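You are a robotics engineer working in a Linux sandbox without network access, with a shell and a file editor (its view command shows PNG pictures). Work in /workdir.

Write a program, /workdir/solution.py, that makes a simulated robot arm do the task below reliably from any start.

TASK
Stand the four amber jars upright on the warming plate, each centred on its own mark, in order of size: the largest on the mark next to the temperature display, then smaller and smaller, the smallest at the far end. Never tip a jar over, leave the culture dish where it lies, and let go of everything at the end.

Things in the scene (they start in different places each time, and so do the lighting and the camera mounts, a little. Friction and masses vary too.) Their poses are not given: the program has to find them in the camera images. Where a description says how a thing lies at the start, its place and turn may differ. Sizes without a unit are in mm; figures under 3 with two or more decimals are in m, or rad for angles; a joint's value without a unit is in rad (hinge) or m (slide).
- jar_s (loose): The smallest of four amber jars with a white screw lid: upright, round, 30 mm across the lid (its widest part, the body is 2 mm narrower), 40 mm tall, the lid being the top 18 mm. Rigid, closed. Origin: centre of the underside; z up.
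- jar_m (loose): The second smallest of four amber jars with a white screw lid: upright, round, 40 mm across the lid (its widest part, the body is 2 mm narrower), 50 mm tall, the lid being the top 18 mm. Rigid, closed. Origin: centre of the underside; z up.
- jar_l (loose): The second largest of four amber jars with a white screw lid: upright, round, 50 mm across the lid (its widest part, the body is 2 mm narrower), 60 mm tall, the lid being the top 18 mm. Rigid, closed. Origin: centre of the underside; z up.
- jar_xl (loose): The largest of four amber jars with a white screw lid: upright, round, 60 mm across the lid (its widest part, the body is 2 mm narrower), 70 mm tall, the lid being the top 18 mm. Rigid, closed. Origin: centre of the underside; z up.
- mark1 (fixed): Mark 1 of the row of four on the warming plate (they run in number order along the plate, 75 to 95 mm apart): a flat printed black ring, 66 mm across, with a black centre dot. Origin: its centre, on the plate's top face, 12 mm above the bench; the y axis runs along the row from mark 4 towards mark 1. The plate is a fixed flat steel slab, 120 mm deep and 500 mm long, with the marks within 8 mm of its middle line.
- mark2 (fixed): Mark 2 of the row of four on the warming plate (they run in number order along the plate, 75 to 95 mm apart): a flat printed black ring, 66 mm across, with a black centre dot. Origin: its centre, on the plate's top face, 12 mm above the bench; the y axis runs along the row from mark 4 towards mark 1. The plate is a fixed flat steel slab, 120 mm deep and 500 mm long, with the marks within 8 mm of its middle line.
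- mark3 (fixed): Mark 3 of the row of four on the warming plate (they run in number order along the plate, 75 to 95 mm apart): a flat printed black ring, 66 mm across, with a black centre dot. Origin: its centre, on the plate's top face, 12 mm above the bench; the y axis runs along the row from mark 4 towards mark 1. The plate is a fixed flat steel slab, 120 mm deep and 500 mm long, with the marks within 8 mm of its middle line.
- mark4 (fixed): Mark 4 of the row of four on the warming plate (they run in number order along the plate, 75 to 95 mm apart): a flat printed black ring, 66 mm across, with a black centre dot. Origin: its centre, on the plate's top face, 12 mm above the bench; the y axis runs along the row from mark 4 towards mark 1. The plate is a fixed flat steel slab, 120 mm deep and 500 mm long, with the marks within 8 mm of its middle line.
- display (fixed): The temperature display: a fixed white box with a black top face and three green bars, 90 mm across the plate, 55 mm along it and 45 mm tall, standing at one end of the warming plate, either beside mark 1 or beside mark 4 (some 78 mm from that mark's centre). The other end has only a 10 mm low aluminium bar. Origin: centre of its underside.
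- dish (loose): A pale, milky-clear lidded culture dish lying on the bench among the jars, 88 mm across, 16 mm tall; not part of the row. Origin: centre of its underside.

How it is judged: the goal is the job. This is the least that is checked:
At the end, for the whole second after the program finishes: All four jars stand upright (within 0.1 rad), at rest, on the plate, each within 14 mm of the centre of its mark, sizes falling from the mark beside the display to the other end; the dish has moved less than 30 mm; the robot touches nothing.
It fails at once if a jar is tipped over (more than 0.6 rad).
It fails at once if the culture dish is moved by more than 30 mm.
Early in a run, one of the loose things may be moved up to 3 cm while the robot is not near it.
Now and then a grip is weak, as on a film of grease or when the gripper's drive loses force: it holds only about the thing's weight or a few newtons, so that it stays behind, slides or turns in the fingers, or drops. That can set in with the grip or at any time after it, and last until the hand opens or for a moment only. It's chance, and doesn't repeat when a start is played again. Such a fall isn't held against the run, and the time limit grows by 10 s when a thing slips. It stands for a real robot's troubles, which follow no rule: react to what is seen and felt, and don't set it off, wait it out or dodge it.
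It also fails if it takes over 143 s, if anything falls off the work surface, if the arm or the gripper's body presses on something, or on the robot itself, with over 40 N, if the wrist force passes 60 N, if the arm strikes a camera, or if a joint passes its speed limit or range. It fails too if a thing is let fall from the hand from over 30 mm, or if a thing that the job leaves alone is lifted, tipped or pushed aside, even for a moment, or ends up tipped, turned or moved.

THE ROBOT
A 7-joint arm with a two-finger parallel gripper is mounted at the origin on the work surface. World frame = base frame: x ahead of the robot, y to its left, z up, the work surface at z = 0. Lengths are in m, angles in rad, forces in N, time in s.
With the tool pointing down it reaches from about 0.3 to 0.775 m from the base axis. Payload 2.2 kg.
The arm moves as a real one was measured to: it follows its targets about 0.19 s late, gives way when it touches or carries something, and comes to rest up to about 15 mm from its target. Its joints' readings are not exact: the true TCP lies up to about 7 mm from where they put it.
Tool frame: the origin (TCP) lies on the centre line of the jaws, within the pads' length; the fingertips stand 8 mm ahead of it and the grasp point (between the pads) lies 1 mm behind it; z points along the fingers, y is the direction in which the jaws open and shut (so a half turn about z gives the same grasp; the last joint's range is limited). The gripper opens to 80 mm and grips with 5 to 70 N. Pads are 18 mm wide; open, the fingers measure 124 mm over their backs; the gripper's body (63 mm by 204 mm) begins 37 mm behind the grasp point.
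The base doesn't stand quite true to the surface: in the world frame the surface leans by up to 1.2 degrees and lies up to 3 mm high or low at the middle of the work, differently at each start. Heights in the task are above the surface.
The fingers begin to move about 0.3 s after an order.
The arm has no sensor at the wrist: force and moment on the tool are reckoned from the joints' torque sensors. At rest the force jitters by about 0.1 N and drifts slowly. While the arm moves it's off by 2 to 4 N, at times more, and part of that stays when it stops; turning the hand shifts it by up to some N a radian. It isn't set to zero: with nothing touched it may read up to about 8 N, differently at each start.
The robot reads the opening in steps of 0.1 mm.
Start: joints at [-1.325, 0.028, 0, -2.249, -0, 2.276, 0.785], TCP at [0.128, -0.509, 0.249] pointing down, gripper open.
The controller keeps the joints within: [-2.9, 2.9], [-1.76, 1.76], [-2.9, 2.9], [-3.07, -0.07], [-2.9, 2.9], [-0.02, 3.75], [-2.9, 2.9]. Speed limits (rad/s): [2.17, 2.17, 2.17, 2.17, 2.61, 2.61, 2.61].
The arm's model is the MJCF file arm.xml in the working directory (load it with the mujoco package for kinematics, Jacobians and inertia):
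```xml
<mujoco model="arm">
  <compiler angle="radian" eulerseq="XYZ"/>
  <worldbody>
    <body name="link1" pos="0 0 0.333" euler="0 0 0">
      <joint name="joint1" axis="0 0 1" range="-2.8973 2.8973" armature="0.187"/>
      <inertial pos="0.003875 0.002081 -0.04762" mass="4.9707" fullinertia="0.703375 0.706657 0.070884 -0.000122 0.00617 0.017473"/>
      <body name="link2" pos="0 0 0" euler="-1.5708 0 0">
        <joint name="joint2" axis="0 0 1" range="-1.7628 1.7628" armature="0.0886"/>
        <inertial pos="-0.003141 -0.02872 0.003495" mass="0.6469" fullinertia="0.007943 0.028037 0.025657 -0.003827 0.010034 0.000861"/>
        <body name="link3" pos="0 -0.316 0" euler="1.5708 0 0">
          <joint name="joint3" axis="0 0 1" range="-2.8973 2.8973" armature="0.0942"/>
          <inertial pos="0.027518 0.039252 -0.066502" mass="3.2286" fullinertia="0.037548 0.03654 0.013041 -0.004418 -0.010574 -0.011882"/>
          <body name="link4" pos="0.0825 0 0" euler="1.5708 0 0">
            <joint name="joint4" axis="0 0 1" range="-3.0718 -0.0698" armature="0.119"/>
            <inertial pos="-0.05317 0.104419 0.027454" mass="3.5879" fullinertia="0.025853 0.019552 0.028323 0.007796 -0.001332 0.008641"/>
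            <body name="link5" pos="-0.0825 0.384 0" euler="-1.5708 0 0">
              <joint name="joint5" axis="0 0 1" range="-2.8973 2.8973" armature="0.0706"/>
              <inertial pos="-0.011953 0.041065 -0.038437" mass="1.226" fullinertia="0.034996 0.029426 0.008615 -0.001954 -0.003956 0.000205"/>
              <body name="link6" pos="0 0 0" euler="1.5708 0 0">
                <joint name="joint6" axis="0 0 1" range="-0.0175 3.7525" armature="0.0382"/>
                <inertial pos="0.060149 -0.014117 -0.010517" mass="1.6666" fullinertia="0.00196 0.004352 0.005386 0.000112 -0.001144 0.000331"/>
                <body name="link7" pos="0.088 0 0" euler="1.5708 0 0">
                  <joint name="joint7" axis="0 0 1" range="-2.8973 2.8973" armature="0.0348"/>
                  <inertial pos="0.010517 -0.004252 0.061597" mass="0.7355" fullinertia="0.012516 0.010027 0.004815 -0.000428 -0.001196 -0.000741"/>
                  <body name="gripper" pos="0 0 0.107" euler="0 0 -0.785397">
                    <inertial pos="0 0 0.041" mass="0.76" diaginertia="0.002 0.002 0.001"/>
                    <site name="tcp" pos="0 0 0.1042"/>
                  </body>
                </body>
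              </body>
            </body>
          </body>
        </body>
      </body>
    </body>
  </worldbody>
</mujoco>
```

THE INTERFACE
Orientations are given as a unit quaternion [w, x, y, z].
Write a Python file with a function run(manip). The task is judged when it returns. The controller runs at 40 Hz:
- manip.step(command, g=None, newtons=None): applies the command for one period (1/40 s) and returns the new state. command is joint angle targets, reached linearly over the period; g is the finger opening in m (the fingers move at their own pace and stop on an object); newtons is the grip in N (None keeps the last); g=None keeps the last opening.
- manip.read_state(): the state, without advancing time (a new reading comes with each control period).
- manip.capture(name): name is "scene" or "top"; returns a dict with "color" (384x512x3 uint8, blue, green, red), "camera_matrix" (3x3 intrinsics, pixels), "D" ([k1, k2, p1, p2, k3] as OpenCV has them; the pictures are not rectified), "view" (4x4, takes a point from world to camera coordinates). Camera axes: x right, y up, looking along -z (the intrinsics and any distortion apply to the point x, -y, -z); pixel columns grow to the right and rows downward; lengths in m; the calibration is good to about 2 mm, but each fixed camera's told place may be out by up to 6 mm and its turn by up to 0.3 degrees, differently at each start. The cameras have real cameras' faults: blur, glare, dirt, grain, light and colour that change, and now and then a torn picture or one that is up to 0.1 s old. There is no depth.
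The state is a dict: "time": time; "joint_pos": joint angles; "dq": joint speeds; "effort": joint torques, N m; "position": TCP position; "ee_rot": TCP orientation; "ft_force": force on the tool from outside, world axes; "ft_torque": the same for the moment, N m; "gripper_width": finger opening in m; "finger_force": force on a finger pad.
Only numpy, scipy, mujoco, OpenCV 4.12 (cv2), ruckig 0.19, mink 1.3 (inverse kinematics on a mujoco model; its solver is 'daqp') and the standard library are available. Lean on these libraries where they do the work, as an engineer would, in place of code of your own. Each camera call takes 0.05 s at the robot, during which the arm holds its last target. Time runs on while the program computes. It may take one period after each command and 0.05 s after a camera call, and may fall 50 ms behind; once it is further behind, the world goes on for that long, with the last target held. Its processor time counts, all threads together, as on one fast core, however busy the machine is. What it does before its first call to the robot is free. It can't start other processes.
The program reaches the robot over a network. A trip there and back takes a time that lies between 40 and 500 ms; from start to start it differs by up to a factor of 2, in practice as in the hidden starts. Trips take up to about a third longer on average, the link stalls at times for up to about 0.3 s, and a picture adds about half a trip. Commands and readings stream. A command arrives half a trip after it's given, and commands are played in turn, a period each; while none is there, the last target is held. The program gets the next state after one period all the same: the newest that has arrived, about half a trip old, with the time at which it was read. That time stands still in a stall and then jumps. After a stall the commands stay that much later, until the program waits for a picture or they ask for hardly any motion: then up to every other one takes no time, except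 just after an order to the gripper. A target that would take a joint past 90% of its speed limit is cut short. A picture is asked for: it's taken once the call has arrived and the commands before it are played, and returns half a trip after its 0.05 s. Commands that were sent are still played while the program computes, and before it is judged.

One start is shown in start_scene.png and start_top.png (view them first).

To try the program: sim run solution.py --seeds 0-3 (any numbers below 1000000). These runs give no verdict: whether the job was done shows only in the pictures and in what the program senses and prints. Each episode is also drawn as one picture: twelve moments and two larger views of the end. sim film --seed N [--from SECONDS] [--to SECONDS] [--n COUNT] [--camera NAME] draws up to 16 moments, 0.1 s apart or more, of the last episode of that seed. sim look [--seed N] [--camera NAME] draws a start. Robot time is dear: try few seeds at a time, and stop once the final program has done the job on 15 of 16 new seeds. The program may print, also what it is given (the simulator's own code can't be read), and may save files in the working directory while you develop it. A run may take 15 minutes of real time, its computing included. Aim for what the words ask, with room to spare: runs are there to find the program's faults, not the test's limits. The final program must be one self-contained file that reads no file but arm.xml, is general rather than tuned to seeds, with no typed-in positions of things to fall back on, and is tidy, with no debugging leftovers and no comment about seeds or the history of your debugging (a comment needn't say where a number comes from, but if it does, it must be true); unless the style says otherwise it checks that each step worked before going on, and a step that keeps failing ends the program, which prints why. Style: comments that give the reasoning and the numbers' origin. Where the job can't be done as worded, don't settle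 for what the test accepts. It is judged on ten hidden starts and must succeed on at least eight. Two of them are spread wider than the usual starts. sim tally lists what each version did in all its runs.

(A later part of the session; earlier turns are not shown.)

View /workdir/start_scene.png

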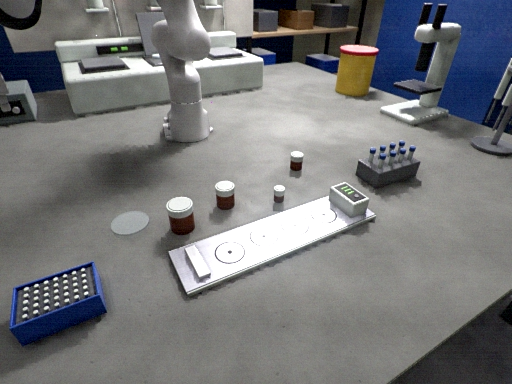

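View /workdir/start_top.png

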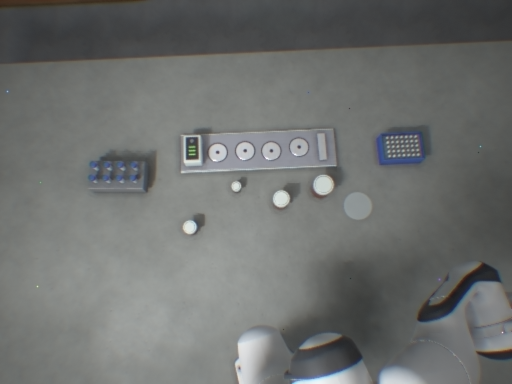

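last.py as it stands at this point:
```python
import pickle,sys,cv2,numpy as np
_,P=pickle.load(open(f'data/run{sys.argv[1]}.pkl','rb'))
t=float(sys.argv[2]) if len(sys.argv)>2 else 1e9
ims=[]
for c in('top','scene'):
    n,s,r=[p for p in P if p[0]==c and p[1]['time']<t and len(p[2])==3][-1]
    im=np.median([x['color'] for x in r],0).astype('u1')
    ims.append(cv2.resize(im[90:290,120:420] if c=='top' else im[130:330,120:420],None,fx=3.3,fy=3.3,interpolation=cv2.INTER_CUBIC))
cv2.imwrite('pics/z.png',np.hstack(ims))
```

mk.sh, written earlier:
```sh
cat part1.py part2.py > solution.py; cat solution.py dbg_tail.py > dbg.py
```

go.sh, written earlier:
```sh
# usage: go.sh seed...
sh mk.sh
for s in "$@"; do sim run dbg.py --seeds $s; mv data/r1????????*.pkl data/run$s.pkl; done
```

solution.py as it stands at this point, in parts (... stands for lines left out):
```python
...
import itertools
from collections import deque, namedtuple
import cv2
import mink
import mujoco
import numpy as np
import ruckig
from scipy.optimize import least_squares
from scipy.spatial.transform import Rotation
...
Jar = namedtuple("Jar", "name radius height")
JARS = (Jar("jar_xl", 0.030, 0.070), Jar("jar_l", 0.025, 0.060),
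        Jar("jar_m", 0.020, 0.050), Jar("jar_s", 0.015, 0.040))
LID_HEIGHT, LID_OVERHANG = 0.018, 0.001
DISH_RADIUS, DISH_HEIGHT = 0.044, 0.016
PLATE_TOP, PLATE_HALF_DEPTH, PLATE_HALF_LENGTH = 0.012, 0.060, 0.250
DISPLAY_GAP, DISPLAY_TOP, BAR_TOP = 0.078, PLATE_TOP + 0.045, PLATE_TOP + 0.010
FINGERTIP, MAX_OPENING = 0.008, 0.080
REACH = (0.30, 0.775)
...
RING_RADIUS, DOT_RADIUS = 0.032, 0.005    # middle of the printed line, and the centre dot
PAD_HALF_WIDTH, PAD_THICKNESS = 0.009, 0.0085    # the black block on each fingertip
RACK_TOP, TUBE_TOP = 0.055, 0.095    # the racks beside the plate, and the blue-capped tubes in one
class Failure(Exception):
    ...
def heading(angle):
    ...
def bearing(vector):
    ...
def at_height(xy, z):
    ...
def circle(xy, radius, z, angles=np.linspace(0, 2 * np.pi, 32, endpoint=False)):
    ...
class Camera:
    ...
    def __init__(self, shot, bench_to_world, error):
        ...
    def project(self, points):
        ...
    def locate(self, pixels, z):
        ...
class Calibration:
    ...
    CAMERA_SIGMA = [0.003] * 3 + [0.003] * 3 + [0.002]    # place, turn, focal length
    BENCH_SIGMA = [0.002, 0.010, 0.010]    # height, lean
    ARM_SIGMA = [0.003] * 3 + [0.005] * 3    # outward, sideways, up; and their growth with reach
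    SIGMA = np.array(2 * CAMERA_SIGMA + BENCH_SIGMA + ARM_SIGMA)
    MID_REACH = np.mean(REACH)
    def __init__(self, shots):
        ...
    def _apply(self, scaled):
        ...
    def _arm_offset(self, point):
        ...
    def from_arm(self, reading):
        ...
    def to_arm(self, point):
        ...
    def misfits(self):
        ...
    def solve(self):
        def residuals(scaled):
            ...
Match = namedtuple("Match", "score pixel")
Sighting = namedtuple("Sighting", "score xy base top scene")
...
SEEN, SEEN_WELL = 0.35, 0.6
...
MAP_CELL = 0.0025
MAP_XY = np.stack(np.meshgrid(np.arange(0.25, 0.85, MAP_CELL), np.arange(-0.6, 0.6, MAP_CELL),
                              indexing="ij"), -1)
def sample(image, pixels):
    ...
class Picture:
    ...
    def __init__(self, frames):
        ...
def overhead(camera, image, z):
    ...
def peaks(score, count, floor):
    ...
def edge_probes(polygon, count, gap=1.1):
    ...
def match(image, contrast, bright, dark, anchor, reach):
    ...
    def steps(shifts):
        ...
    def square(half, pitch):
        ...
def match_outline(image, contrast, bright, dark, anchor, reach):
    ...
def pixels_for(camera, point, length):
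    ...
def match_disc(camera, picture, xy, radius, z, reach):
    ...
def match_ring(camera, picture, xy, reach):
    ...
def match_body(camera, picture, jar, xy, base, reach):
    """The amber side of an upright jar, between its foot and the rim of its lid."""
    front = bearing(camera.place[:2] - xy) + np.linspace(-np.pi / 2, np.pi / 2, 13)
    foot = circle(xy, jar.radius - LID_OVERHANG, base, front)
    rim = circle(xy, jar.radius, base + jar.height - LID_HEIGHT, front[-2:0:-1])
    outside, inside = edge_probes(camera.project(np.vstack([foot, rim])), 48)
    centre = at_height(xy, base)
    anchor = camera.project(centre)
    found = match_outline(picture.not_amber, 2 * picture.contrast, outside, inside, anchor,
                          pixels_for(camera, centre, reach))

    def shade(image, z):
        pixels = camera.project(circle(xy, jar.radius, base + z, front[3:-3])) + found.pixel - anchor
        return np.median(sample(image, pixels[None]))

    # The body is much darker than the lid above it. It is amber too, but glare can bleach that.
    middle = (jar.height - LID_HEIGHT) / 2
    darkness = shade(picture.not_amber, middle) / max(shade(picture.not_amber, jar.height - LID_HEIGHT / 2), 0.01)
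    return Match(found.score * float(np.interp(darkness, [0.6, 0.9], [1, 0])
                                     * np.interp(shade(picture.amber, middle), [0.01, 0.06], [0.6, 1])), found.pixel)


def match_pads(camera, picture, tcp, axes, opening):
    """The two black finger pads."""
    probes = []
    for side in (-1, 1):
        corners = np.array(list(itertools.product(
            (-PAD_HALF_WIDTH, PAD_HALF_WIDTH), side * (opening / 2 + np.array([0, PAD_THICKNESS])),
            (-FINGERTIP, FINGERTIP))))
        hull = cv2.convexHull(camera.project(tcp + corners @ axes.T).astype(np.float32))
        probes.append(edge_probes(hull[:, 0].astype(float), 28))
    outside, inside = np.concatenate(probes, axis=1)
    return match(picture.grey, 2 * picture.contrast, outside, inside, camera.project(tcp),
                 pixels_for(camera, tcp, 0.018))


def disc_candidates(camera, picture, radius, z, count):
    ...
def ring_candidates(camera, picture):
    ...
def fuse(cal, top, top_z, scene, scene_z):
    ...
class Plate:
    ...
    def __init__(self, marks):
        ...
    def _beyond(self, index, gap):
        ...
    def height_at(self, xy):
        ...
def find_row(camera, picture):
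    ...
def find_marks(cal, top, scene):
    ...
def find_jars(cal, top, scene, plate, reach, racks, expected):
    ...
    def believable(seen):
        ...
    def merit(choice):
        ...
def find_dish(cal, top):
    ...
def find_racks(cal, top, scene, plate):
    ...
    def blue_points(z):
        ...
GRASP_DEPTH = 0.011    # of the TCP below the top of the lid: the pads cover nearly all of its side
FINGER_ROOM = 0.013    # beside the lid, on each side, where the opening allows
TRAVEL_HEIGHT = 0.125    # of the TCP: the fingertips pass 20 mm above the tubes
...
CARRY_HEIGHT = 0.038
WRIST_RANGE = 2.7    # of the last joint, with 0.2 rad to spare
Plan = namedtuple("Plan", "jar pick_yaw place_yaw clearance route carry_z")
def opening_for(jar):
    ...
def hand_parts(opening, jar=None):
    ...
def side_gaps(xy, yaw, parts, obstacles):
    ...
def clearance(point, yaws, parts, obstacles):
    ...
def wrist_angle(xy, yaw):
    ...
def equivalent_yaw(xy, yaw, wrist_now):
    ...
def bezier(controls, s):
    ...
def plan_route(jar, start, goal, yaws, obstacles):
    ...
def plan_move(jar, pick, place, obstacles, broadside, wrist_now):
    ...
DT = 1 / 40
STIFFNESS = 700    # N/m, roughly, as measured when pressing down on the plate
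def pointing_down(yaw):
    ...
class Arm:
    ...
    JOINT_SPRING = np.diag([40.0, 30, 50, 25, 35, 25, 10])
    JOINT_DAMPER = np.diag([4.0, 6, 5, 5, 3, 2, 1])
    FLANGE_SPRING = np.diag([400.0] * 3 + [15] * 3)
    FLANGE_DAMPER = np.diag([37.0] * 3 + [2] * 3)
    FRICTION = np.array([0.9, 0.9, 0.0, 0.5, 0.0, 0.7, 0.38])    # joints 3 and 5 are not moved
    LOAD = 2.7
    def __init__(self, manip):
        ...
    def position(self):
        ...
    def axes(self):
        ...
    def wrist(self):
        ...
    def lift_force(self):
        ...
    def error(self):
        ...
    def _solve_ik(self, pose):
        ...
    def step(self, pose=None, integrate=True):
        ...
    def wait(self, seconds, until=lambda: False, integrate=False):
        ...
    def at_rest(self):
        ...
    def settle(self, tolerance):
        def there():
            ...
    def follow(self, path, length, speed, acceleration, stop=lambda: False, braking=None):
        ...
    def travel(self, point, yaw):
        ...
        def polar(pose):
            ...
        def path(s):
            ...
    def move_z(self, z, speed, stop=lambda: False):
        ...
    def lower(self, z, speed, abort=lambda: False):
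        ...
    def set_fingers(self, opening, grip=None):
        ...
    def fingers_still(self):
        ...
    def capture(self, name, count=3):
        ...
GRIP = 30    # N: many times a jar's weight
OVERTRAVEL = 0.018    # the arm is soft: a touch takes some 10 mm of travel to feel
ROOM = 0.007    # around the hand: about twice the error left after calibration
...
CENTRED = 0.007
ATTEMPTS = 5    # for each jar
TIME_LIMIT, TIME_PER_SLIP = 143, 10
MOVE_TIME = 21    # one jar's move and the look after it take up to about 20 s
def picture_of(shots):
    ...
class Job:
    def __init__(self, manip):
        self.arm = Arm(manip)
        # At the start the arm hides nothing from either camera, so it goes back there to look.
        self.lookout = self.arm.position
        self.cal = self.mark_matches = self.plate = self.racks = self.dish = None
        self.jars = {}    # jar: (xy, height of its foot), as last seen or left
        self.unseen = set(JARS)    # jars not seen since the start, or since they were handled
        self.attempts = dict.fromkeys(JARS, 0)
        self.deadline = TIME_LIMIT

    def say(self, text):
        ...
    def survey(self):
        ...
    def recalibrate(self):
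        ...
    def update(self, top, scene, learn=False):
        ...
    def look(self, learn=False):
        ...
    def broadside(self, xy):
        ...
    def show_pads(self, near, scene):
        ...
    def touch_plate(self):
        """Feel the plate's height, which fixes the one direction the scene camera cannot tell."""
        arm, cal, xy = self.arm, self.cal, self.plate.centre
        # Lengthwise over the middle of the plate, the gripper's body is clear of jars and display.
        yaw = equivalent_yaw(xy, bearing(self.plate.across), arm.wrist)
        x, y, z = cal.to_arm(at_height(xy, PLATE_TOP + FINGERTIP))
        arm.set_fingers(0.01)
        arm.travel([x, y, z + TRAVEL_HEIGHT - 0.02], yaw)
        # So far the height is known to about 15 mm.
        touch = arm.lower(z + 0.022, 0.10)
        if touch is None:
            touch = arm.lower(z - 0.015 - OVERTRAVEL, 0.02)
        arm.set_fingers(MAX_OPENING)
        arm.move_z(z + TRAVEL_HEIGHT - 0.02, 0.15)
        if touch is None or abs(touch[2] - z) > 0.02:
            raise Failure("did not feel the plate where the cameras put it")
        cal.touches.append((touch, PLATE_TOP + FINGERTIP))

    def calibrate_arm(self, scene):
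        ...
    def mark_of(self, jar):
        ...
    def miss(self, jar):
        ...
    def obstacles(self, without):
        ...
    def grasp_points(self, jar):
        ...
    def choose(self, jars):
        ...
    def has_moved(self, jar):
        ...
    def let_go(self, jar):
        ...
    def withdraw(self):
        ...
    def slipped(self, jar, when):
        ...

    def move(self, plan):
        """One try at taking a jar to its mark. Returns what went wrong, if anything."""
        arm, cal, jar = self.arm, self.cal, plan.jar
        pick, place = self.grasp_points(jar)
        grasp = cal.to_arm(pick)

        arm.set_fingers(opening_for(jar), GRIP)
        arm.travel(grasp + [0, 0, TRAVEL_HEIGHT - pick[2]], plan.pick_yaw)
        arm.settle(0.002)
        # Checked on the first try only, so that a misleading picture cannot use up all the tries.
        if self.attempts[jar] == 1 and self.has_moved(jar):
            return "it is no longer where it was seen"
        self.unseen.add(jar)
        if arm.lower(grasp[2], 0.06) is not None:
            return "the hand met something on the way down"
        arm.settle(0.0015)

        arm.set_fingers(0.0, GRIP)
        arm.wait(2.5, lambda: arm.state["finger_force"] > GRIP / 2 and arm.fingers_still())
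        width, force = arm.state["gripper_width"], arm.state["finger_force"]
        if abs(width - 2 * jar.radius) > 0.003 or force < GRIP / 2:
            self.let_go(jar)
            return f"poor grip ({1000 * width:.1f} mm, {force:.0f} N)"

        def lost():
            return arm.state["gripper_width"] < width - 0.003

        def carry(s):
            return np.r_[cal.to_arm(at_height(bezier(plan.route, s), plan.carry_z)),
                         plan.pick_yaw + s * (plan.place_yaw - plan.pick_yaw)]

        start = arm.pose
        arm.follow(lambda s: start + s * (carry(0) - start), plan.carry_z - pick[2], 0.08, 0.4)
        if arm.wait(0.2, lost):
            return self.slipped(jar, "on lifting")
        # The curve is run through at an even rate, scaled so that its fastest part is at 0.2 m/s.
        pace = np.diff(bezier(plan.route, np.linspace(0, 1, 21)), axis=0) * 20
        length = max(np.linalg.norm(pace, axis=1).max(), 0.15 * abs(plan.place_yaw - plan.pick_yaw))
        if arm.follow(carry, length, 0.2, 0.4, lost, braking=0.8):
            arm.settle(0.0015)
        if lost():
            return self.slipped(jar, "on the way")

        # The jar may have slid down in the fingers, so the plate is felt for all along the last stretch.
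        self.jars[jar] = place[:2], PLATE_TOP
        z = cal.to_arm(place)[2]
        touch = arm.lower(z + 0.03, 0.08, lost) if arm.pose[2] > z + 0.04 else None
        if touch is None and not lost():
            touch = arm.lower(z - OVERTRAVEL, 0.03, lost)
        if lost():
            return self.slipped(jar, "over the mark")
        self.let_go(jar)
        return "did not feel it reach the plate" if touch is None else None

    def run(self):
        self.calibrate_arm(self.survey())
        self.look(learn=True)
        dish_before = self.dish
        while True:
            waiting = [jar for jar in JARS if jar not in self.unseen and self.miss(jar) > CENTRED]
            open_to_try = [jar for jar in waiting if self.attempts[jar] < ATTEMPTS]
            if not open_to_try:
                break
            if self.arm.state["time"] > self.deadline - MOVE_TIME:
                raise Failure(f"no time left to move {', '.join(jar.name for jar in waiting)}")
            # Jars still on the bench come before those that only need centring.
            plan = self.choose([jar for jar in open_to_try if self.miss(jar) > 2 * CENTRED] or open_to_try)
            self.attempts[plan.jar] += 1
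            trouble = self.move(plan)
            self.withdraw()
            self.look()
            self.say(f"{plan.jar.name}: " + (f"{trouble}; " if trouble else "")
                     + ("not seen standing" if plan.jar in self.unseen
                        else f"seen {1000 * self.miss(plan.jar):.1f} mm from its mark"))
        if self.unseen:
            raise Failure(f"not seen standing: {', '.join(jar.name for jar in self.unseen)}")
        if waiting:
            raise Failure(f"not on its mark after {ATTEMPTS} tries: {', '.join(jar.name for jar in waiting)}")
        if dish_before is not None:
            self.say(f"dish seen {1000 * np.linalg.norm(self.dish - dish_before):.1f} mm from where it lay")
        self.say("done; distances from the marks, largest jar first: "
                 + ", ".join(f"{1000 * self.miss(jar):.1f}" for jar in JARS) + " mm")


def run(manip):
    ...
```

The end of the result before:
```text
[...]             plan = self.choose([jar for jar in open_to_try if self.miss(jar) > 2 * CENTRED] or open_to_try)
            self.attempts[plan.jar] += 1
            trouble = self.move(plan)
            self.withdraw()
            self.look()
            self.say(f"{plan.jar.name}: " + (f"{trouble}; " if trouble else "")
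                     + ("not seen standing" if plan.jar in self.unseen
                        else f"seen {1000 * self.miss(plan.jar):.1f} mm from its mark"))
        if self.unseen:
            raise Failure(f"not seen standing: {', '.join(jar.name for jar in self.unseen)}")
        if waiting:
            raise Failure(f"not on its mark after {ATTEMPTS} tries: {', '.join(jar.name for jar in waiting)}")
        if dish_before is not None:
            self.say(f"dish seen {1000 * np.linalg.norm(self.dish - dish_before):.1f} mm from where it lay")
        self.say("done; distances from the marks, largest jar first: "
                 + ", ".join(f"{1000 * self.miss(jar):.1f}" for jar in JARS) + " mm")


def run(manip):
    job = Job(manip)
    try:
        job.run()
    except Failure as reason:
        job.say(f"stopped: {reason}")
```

```bash
cd /workdir; python - <<'E'
s=open('part2.py').read()
s=s.replace('''            return "it is no longer where it was seen"
        self.unseen.add(jar)
''','''            return "it is no longer where it was seen"
''').replace('''        arm.set_fingers(opening_for(jar), GRIP)
        arm.travel(grasp''','''        self.unseen.add(jar)
        arm.set_fingers(opening_for(jar), GRIP)
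        arm.travel(grasp''')
s=s.replace('''        self.look(learn=True)
''','''        # Something may have been moved meanwhile, so every jar has to be seen afresh.
        self.unseen = set(JARS)
        self.look(learn=True)
''')
s=s.replace("# jars not seen since the start, or since they were handled","# jars that have to be seen (again) before they are trusted")
s=s.replace('''        touch = arm.lower(z + 0.022, 0.10)
        if touch is None:
            touch = arm.lower(z - 0.015 - OVERTRAVEL, 0.02)
''','''        arm.lower(z + 0.022, 0.10)
        touch = arm.lower(z - 0.015 - OVERTRAVEL, 0.02)
''')
open('part2.py','w').write(s)
s=open('part1.py').read()
a=s.index("    darkness = shade("); b=s.index("def match_pads")
s=s[:a]+'''    lid = max(shade(picture.not_amber, jar.height - LID_HEIGHT / 2), 0.01)
    dark = np.interp(shade(picture.not_amber, middle) / lid, [0.6, 0.9], [1, 0])
    amber = np.interp(shade(picture.amber, middle), [0.01, 0.06], [0.6, 1])
    return Match(float(found.score * dark * amber), found.pixel)


'''+s[b:]
open('part1.py','w').write(s)
E
sh mk.sh; sim run solution.py --seeds 2000-2003; sim run solution.py --seeds 2004-2007
```

```text
seed 2000: ran (94.75 s, 2.58 s of it while the program computed)
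  peaks (forces smoothed over 0.04 s; joint_speed as a share of its limit): {'wrist_N': 10.67, 'joint_speed': 0.51}
  printed:
      34.5 s  jar_xl: not seen standing
      52.1 s  jar_l: not seen standing
      71.5 s  jar_m: not seen standing
      93.3 s  jar_s: not seen standing
      93.3 s  stopped: not seen standing: jar_m, jar_s
seed 2001: ran (90.07 s, 1.41 s of it while the program computed)
  peaks (forces smoothed over 0.04 s; joint_speed as a share of its limit): {'wrist_N': 7.19, 'joint_speed': 0.53}
  printed:
      35.5 s  jar_xl: seen 6.6 mm from its mark
      52.6 s  jar_l: seen 0.6 mm from its mark
      68.5 s  jar_m: seen 2.3 mm from its mark
      88.6 s  jar_s: seen 2.4 mm from its mark
      88.6 s  dish seen 0.6 mm from where it lay
      88.6 s  done; distances from the marks, largest jar first: 6.6, 1.4, 2.3, 2.4 mm
seed 2002: ran (96.77 s, 1.46 s of it while the program computed)
  peaks (forces smoothed over 0.04 s; joint_speed as a share of its limit): {'wrist_N': 9.32, 'joint_speed': 0.46}
  printed:
      33.0 s  jar_l: seen 1.8 mm from its mark
      43.9 s  jar_m: it slipped out of the fingers on lifting; seen 244.5 mm from its mark
      60.5 s  jar_m: seen 3.5 mm from its mark
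      78.5 s  jar_xl: seen 3.4 mm from its mark
      95.2 s  jar_s: seen 2.5 mm from its mark
      95.2 s  dish seen 0.3 mm from where it lay
      95.2 s  done; distances from the marks, largest jar first: 3.2, 2.1, 3.5, 2.5 mm
seed 2003: ran (103.62 s, 1.67 s of it while the program computed)
  peaks (forces smoothed over 0.04 s; joint_speed as a share of its limit): {'wrist_N': 9.54, 'joint_speed': 0.54}
  printed:
      37.4 s  jar_xl: seen 0.8 mm from its mark
      55.6 s  jar_l: seen 1.6 mm from its mark
      72.2 s  jar_m: seen 1.6 mm from its mark
      84.2 s  jar_s: it slipped out of the fingers on lifting; seen 419.7 mm from its mark
     102.1 s  jar_s: seen 3.6 mm from its mark
     102.1 s  dish seen 0.0 mm from where it lay
     102.1 s  done; distances from the marks, largest jar first: 0.6, 1.8, 1.6, 3.6 mm
seed 2000 drawn, picture: /workdir/pics/film_38_2000.png
seed 2001 drawn, picture: /workdir/pics/film_38_2001.png
seed 2002 drawn, picture: /workdir/pics/film_38_2002.png
seed 2003 drawn, picture: /workdir/pics/film_38_2003.png
4 run
seed 2004: ran (104.98 s, 2.23 s of it while the program computed)
  peaks (forces smoothed over 0.04 s; joint_speed as a share of its limit): {'wrist_N': 6.79, 'joint_speed': 0.6}
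  printed:
      36.2 s  jar_xl: seen 0.5 mm from its mark
      55.6 s  jar_l: seen 1.8 mm from its mark
      67.9 s  jar_m: poor grip (39.9 mm, 2 N); seen 293.9 mm from its mark
      83.8 s  jar_m: seen 0.4 mm from its mark
     103.4 s  jar_s: not seen standing
     103.4 s  stopped: not seen standing: jar_s
seed 2005: ran (107.93 s, 1.78 s of it while the program computed)
  peaks (forces smoothed over 0.04 s; joint_speed as a share of its limit): {'wrist_N': 9.2, 'joint_speed': 0.55}
  printed:
      27.6 s  jar_xl: it slipped out of the fingers on lifting; seen 282.5 mm from its mark
      44.5 s  jar_xl: seen 1.4 mm from its mark
      60.8 s  jar_l: seen 0.6 mm from its mark
      77.5 s  jar_m: seen 2.0 mm from its mark
      88.8 s  jar_s: it slipped out of the fingers on lifting; seen 180.5 mm from its mark
     106.4 s  jar_s: seen 0.7 mm from its mark
     106.4 s  dish seen 0.6 mm from where it lay
     106.4 s  done; distances from the marks, largest jar first: 0.9, 0.1, 2.0, 0.7 mm
seed 2006: ran (86.59 s, 1.45 s of it while the program computed)
  peaks (forces smoothed over 0.04 s; joint_speed as a share of its limit): {'wrist_N': 7.89, 'joint_speed': 0.59}
  printed:
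      35.0 s  jar_xl: seen 1.1 mm from its mark
      51.4 s  jar_l: seen 3.0 mm from its mark
      67.0 s  jar_m: seen 2.5 mm from its mark
      85.1 s  jar_s: seen 2.9 mm from its mark
      85.1 s  dish seen 0.0 mm from where it lay
      85.1 s  done; distances from the marks, largest jar first: 1.1, 3.0, 2.6, 2.9 mm
seed 2007: ran (84.99 s, 1.36 s of it while the program computed)
  peaks (forces smoothed over 0.04 s; joint_speed as a share of its limit): {'wrist_N': 8.77, 'joint_speed': 0.54}
  printed:
      35.3 s  jar_xl: seen 1.4 mm from its mark
      50.9 s  jar_l: seen 1.6 mm from its mark
      67.9 s  jar_m: seen 1.4 mm from its mark
      83.5 s  jar_s: seen 1.1 mm from its mark
      83.5 s  dish seen 0.0 mm from where it lay
      83.5 s  done; distances from the marks, largest jar first: 1.6, 1.7, 1.4, 1.1 mm
seed 2004 drawn, picture: /workdir/pics/film_42_2004.png
seed 2005 drawn, picture: /workdir/pics/film_42_2005.png
seed 2006 drawn, picture: /workdir/pics/film_42_2006.png
seed 2007 drawn, picture: /workdir/pics/film_42_2007.png
4 run
```

View /workdir/pics/film_38_2000.png

View /workdir/pics/film_42_2004.png

```bash
cd /workdir; sh go.sh 2000 2004 2001 | grep -e seen -e stopped -e done; python last.py 2000; cp pics/z.png pics/za.png;python last.py 2004; cp pics/z.png pics/zb.png; python last.py 2001; python -c "
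import cv2,numpy as np
cv2.imwrite('pics/z.png',np.vstack([cv2.imread(f'pics/{n}.png') for n in('za','zb','z')]))"; python margins.py data/run200*.pkl
```

View /workdir/pics/z.png

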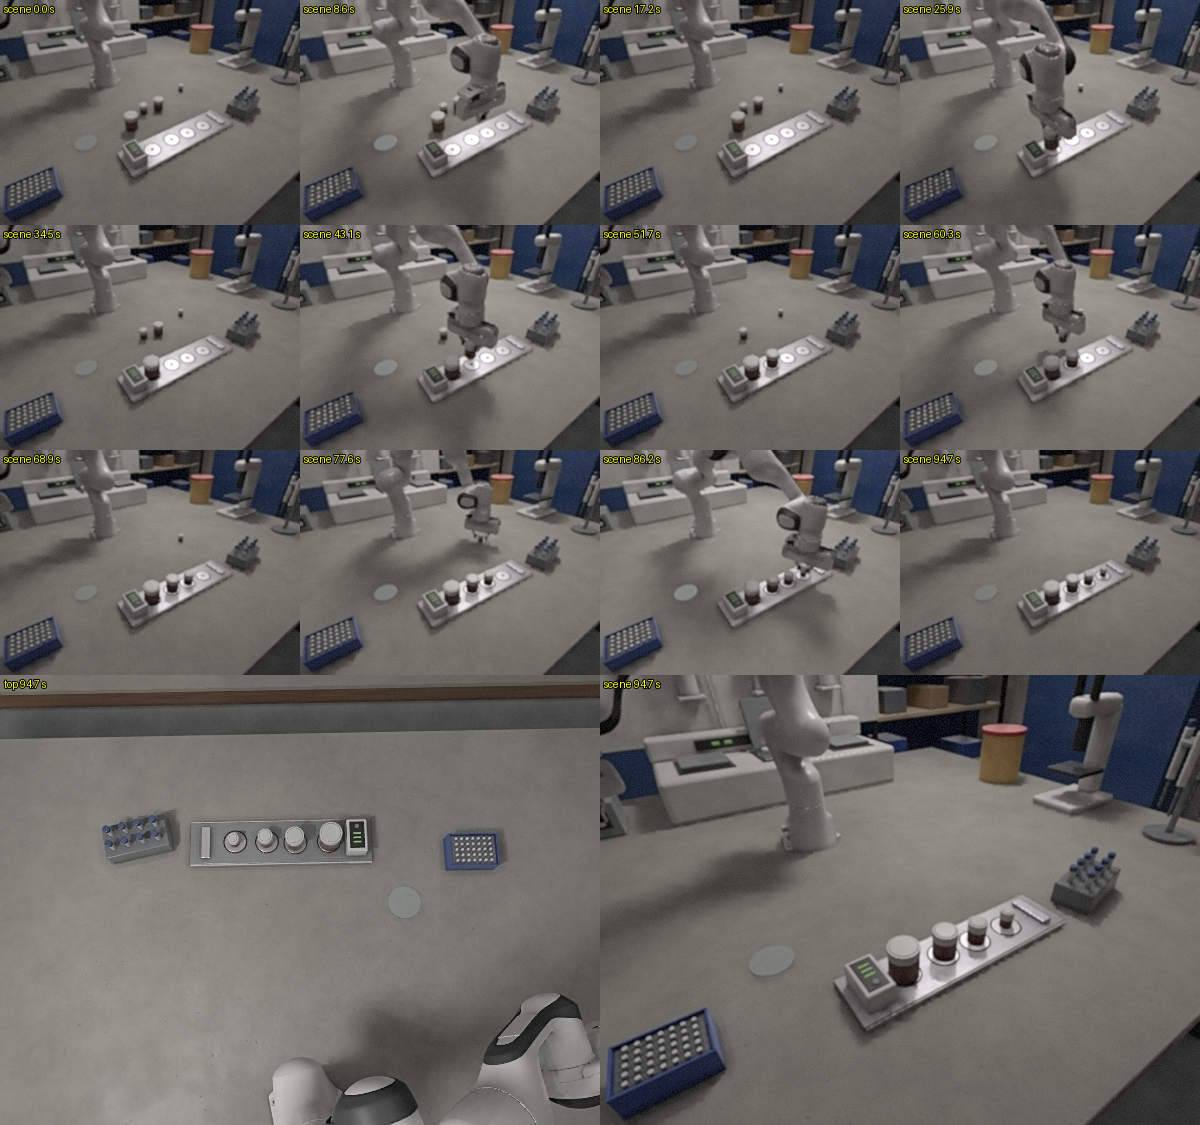

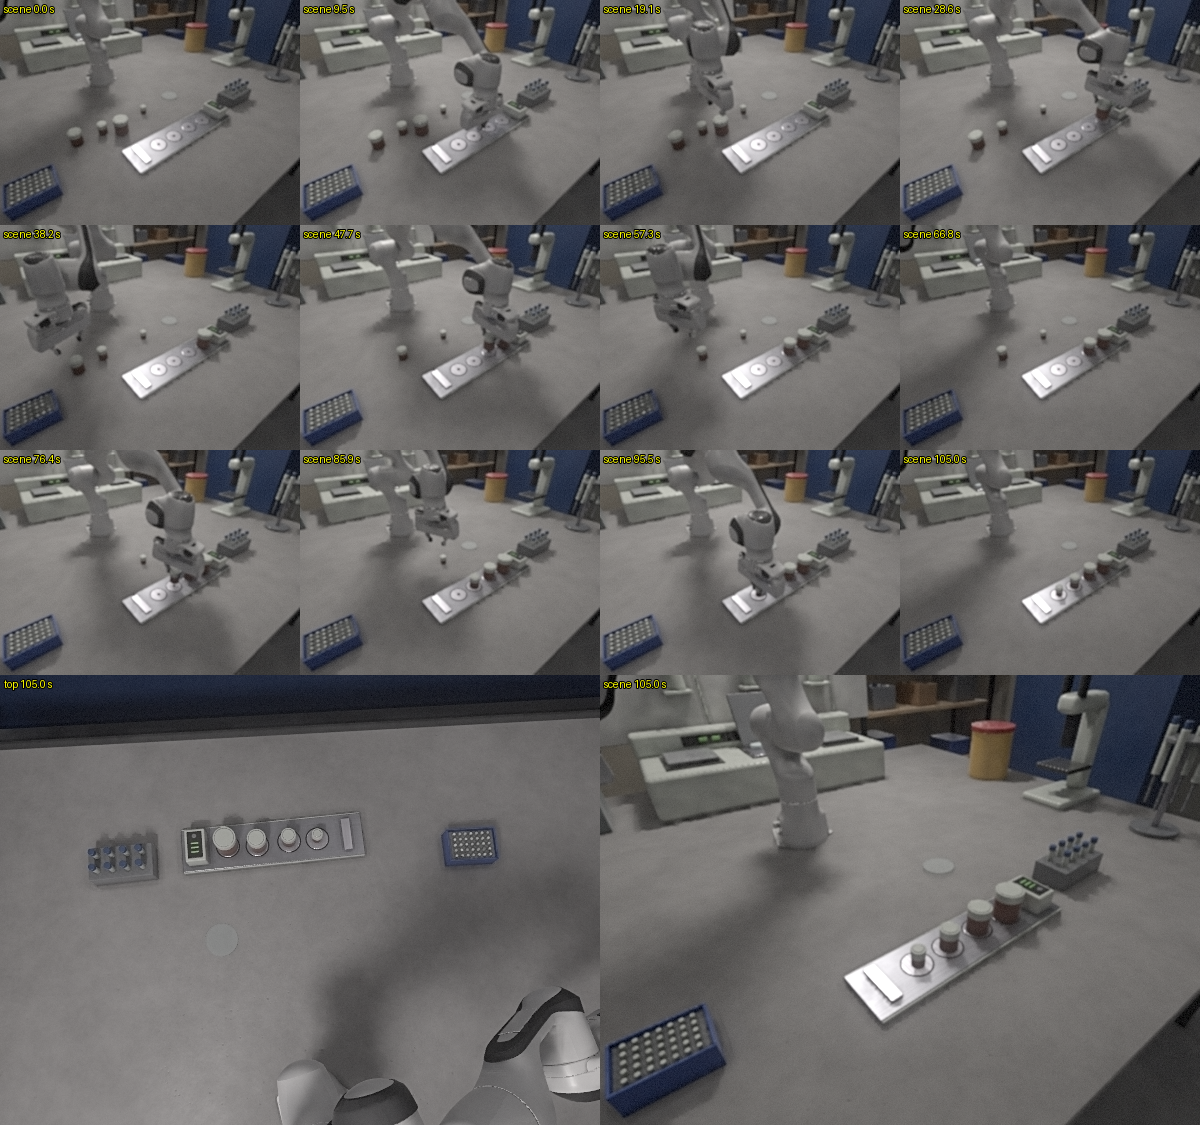

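```text
      34.8 s  jar_xl: seen 2.2 mm from its mark
      53.3 s  jar_l: not seen standing
      73.2 s  jar_m: not seen standing
      94.9 s  jar_s: not seen standing
      94.9 s  stopped: not seen standing: jar_m, jar_s, jar_l
      36.2 s  jar_xl: seen 0.1 mm from its mark
      55.1 s  jar_l: seen 1.7 mm from its mark
      71.6 s  jar_m: seen 0.7 mm from its mark
      90.7 s  jar_s: not seen standing
      90.7 s  stopped: not seen standing: jar_s
      36.0 s  jar_xl: seen 5.6 mm from its mark
      52.8 s  jar_l: seen 0.6 mm from its mark
      69.0 s  jar_m: seen 2.2 mm from its mark
      88.9 s  jar_s: seen 2.1 mm from its mark
     100.3 s  jar_xl: it slipped out of the fingers on lifting; seen 11.1 mm from its mark
     118.9 s  jar_xl: seen 5.5 mm from its mark
     118.9 s  dish seen 0.0 mm from where it lay
     118.9 s  done; distances from the marks, largest jar first: 5.5, 1.1, 2.2, 2.1 mm
run2000 0.97+0.32 0.99+0.00 0.99+0.05 0.98+0.52 | size margin 9.00 | phantom    ----   None None dish 0.82
run2000 0.96+0.23 0.99+0.02 0.99+0.43 0.98+0.50 | size margin 9.00 | phantom    ----   None None dish 0.81
run2000    ----   0.99+0.04 0.99+0.10 0.98+0.48 | size margin 9.00 | phantom    ----   None None dish 0.81
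run2000    ----   0.99+0.00 0.99+0.12 0.98+0.50 | size margin 9.00 | phantom    ----   None None dish 0.82
run2000    ----      ----   0.99+0.30 0.98+0.31 | size margin 9.00 | phantom    ----   None None dish 0.82
run2000    ----      ----   0.99+0.19 0.98+0.34 | size margin 9.00 | phantom    ----   None None dish 0.82
run2000    ----      ----   0.99+0.27 0.98+0.30 | size margin 9.00 | phantom    ----   None None dish 0.82
run2000    ----      ----      ----   0.98+0.37 | size margin 9.00 | phantom    ----   None None dish 0.82
run2000    ----      ----      ----   0.98+0.28 | size margin 9.00 | phantom    ----   None None dish 0.82
run2000    ----      ----      ----   0.98+0.28 | size margin 9.00 | phantom    ----   None None dish 0.82
run2000 0.86+0.31    ----      ----      ----   | size margin 9.00 | phantom    ----   None None dish 0.82
run2000    ----      ----      ----      ----   | size margin 9.00 | phantom    ----   None None dish 0.82
run2000    ----      ----      ----      ----   | size margin 9.00 | phantom    ----   None None dish 0.82
run2001 0.80+0.89 0.95+0.89 0.90+0.89 0.94+0.91 | size margin 9.00 | phantom    ----   None None dish 0.57
run2001 0.79+0.89 0.96+0.89 0.92+0.88 0.94+0.91 | size margin 9.00 | phantom    ----   None None dish 0.58
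run2001 0.39+0.59 0.95+0.89 0.92+0.88 0.93+0.91 | size margin 9.00 | phantom    ----   None None dish 0.55
run2001 0.40+0.44 0.34+0.64 0.92+0.88 0.93+0.91 | size margin -0.09 | phantom 0.76+0.27 [616. 125.] 0.012 dish 0.55
run2001    ----   0.33+0.62 0.54+0.77 0.94+0.91 | size margin 9.00 | phantom 0.47+0.48 [670. 212.] 0.012 dish 0.56
run2001    ----   0.33+0.62 0.55+0.77 0.70+0.86 | size margin 9.00 | phantom 0.46+0.48 [670. 212.] 0.012 dish 0.55
run2001 0.40+0.55 0.34+0.61 0.55+0.76 0.69+0.87 | size margin 0.04 | phantom    ----   None None dish 0.56
run2001    ----   0.34+0.61 0.55+0.77 0.70+0.86 | size margin 9.00 | phantom 0.45+0.47 [669. 212.] 0.012 dish 0.55
run2001    ----   0.34+0.62 0.55+0.76 0.69+0.86 | size margin 9.00 | phantom 0.45+0.48 [669. 213.] 0.012 dish 0.56
run2001    ----   0.34+0.61 0.54+0.77 0.69+0.86 | size margin 9.00 | phantom 0.45+0.47 [669. 212.] 0.012 dish 0.56
run2004 0.92+0.76 0.94+0.72 0.98+0.80 0.98+0.81 | size margin 0.82 | phantom    ----   None None dish 0.50
run2004 0.92+0.75 0.96+0.76 0.98+0.78 0.98+0.82 | size margin 0.84 | phantom    ----   None None dish 0.48
run2004 0.85+0.61 0.96+0.77 0.98+0.80 0.98+0.81 | size margin 9.00 | phantom    ----   None None dish 0.49
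run2004 0.86+0.66 0.90+0.77 0.98+0.81 0.98+0.82 | size margin 0.79 | phantom 0.57+0.25 [671. 275.] 0.012 dish 0.51
run2004 0.85+0.64 0.90+0.77 0.95+0.82 0.98+0.82 | size margin 0.82 | phantom    ----   None None dish 0.49
run2004 0.86+0.61 0.90+0.75 0.95+0.83    ----   | size margin 0.81 | phantom    ----   None None dish 0.49
run2004 0.85+0.65 0.89+0.78 0.96+0.83    ----   | size margin 0.80 | phantom    ----   None None dish 0.48
run2004 0.86+0.64 0.91+0.76 0.96+0.82    ----   | size margin 0.82 | phantom    ----   None None dish 0.52
```

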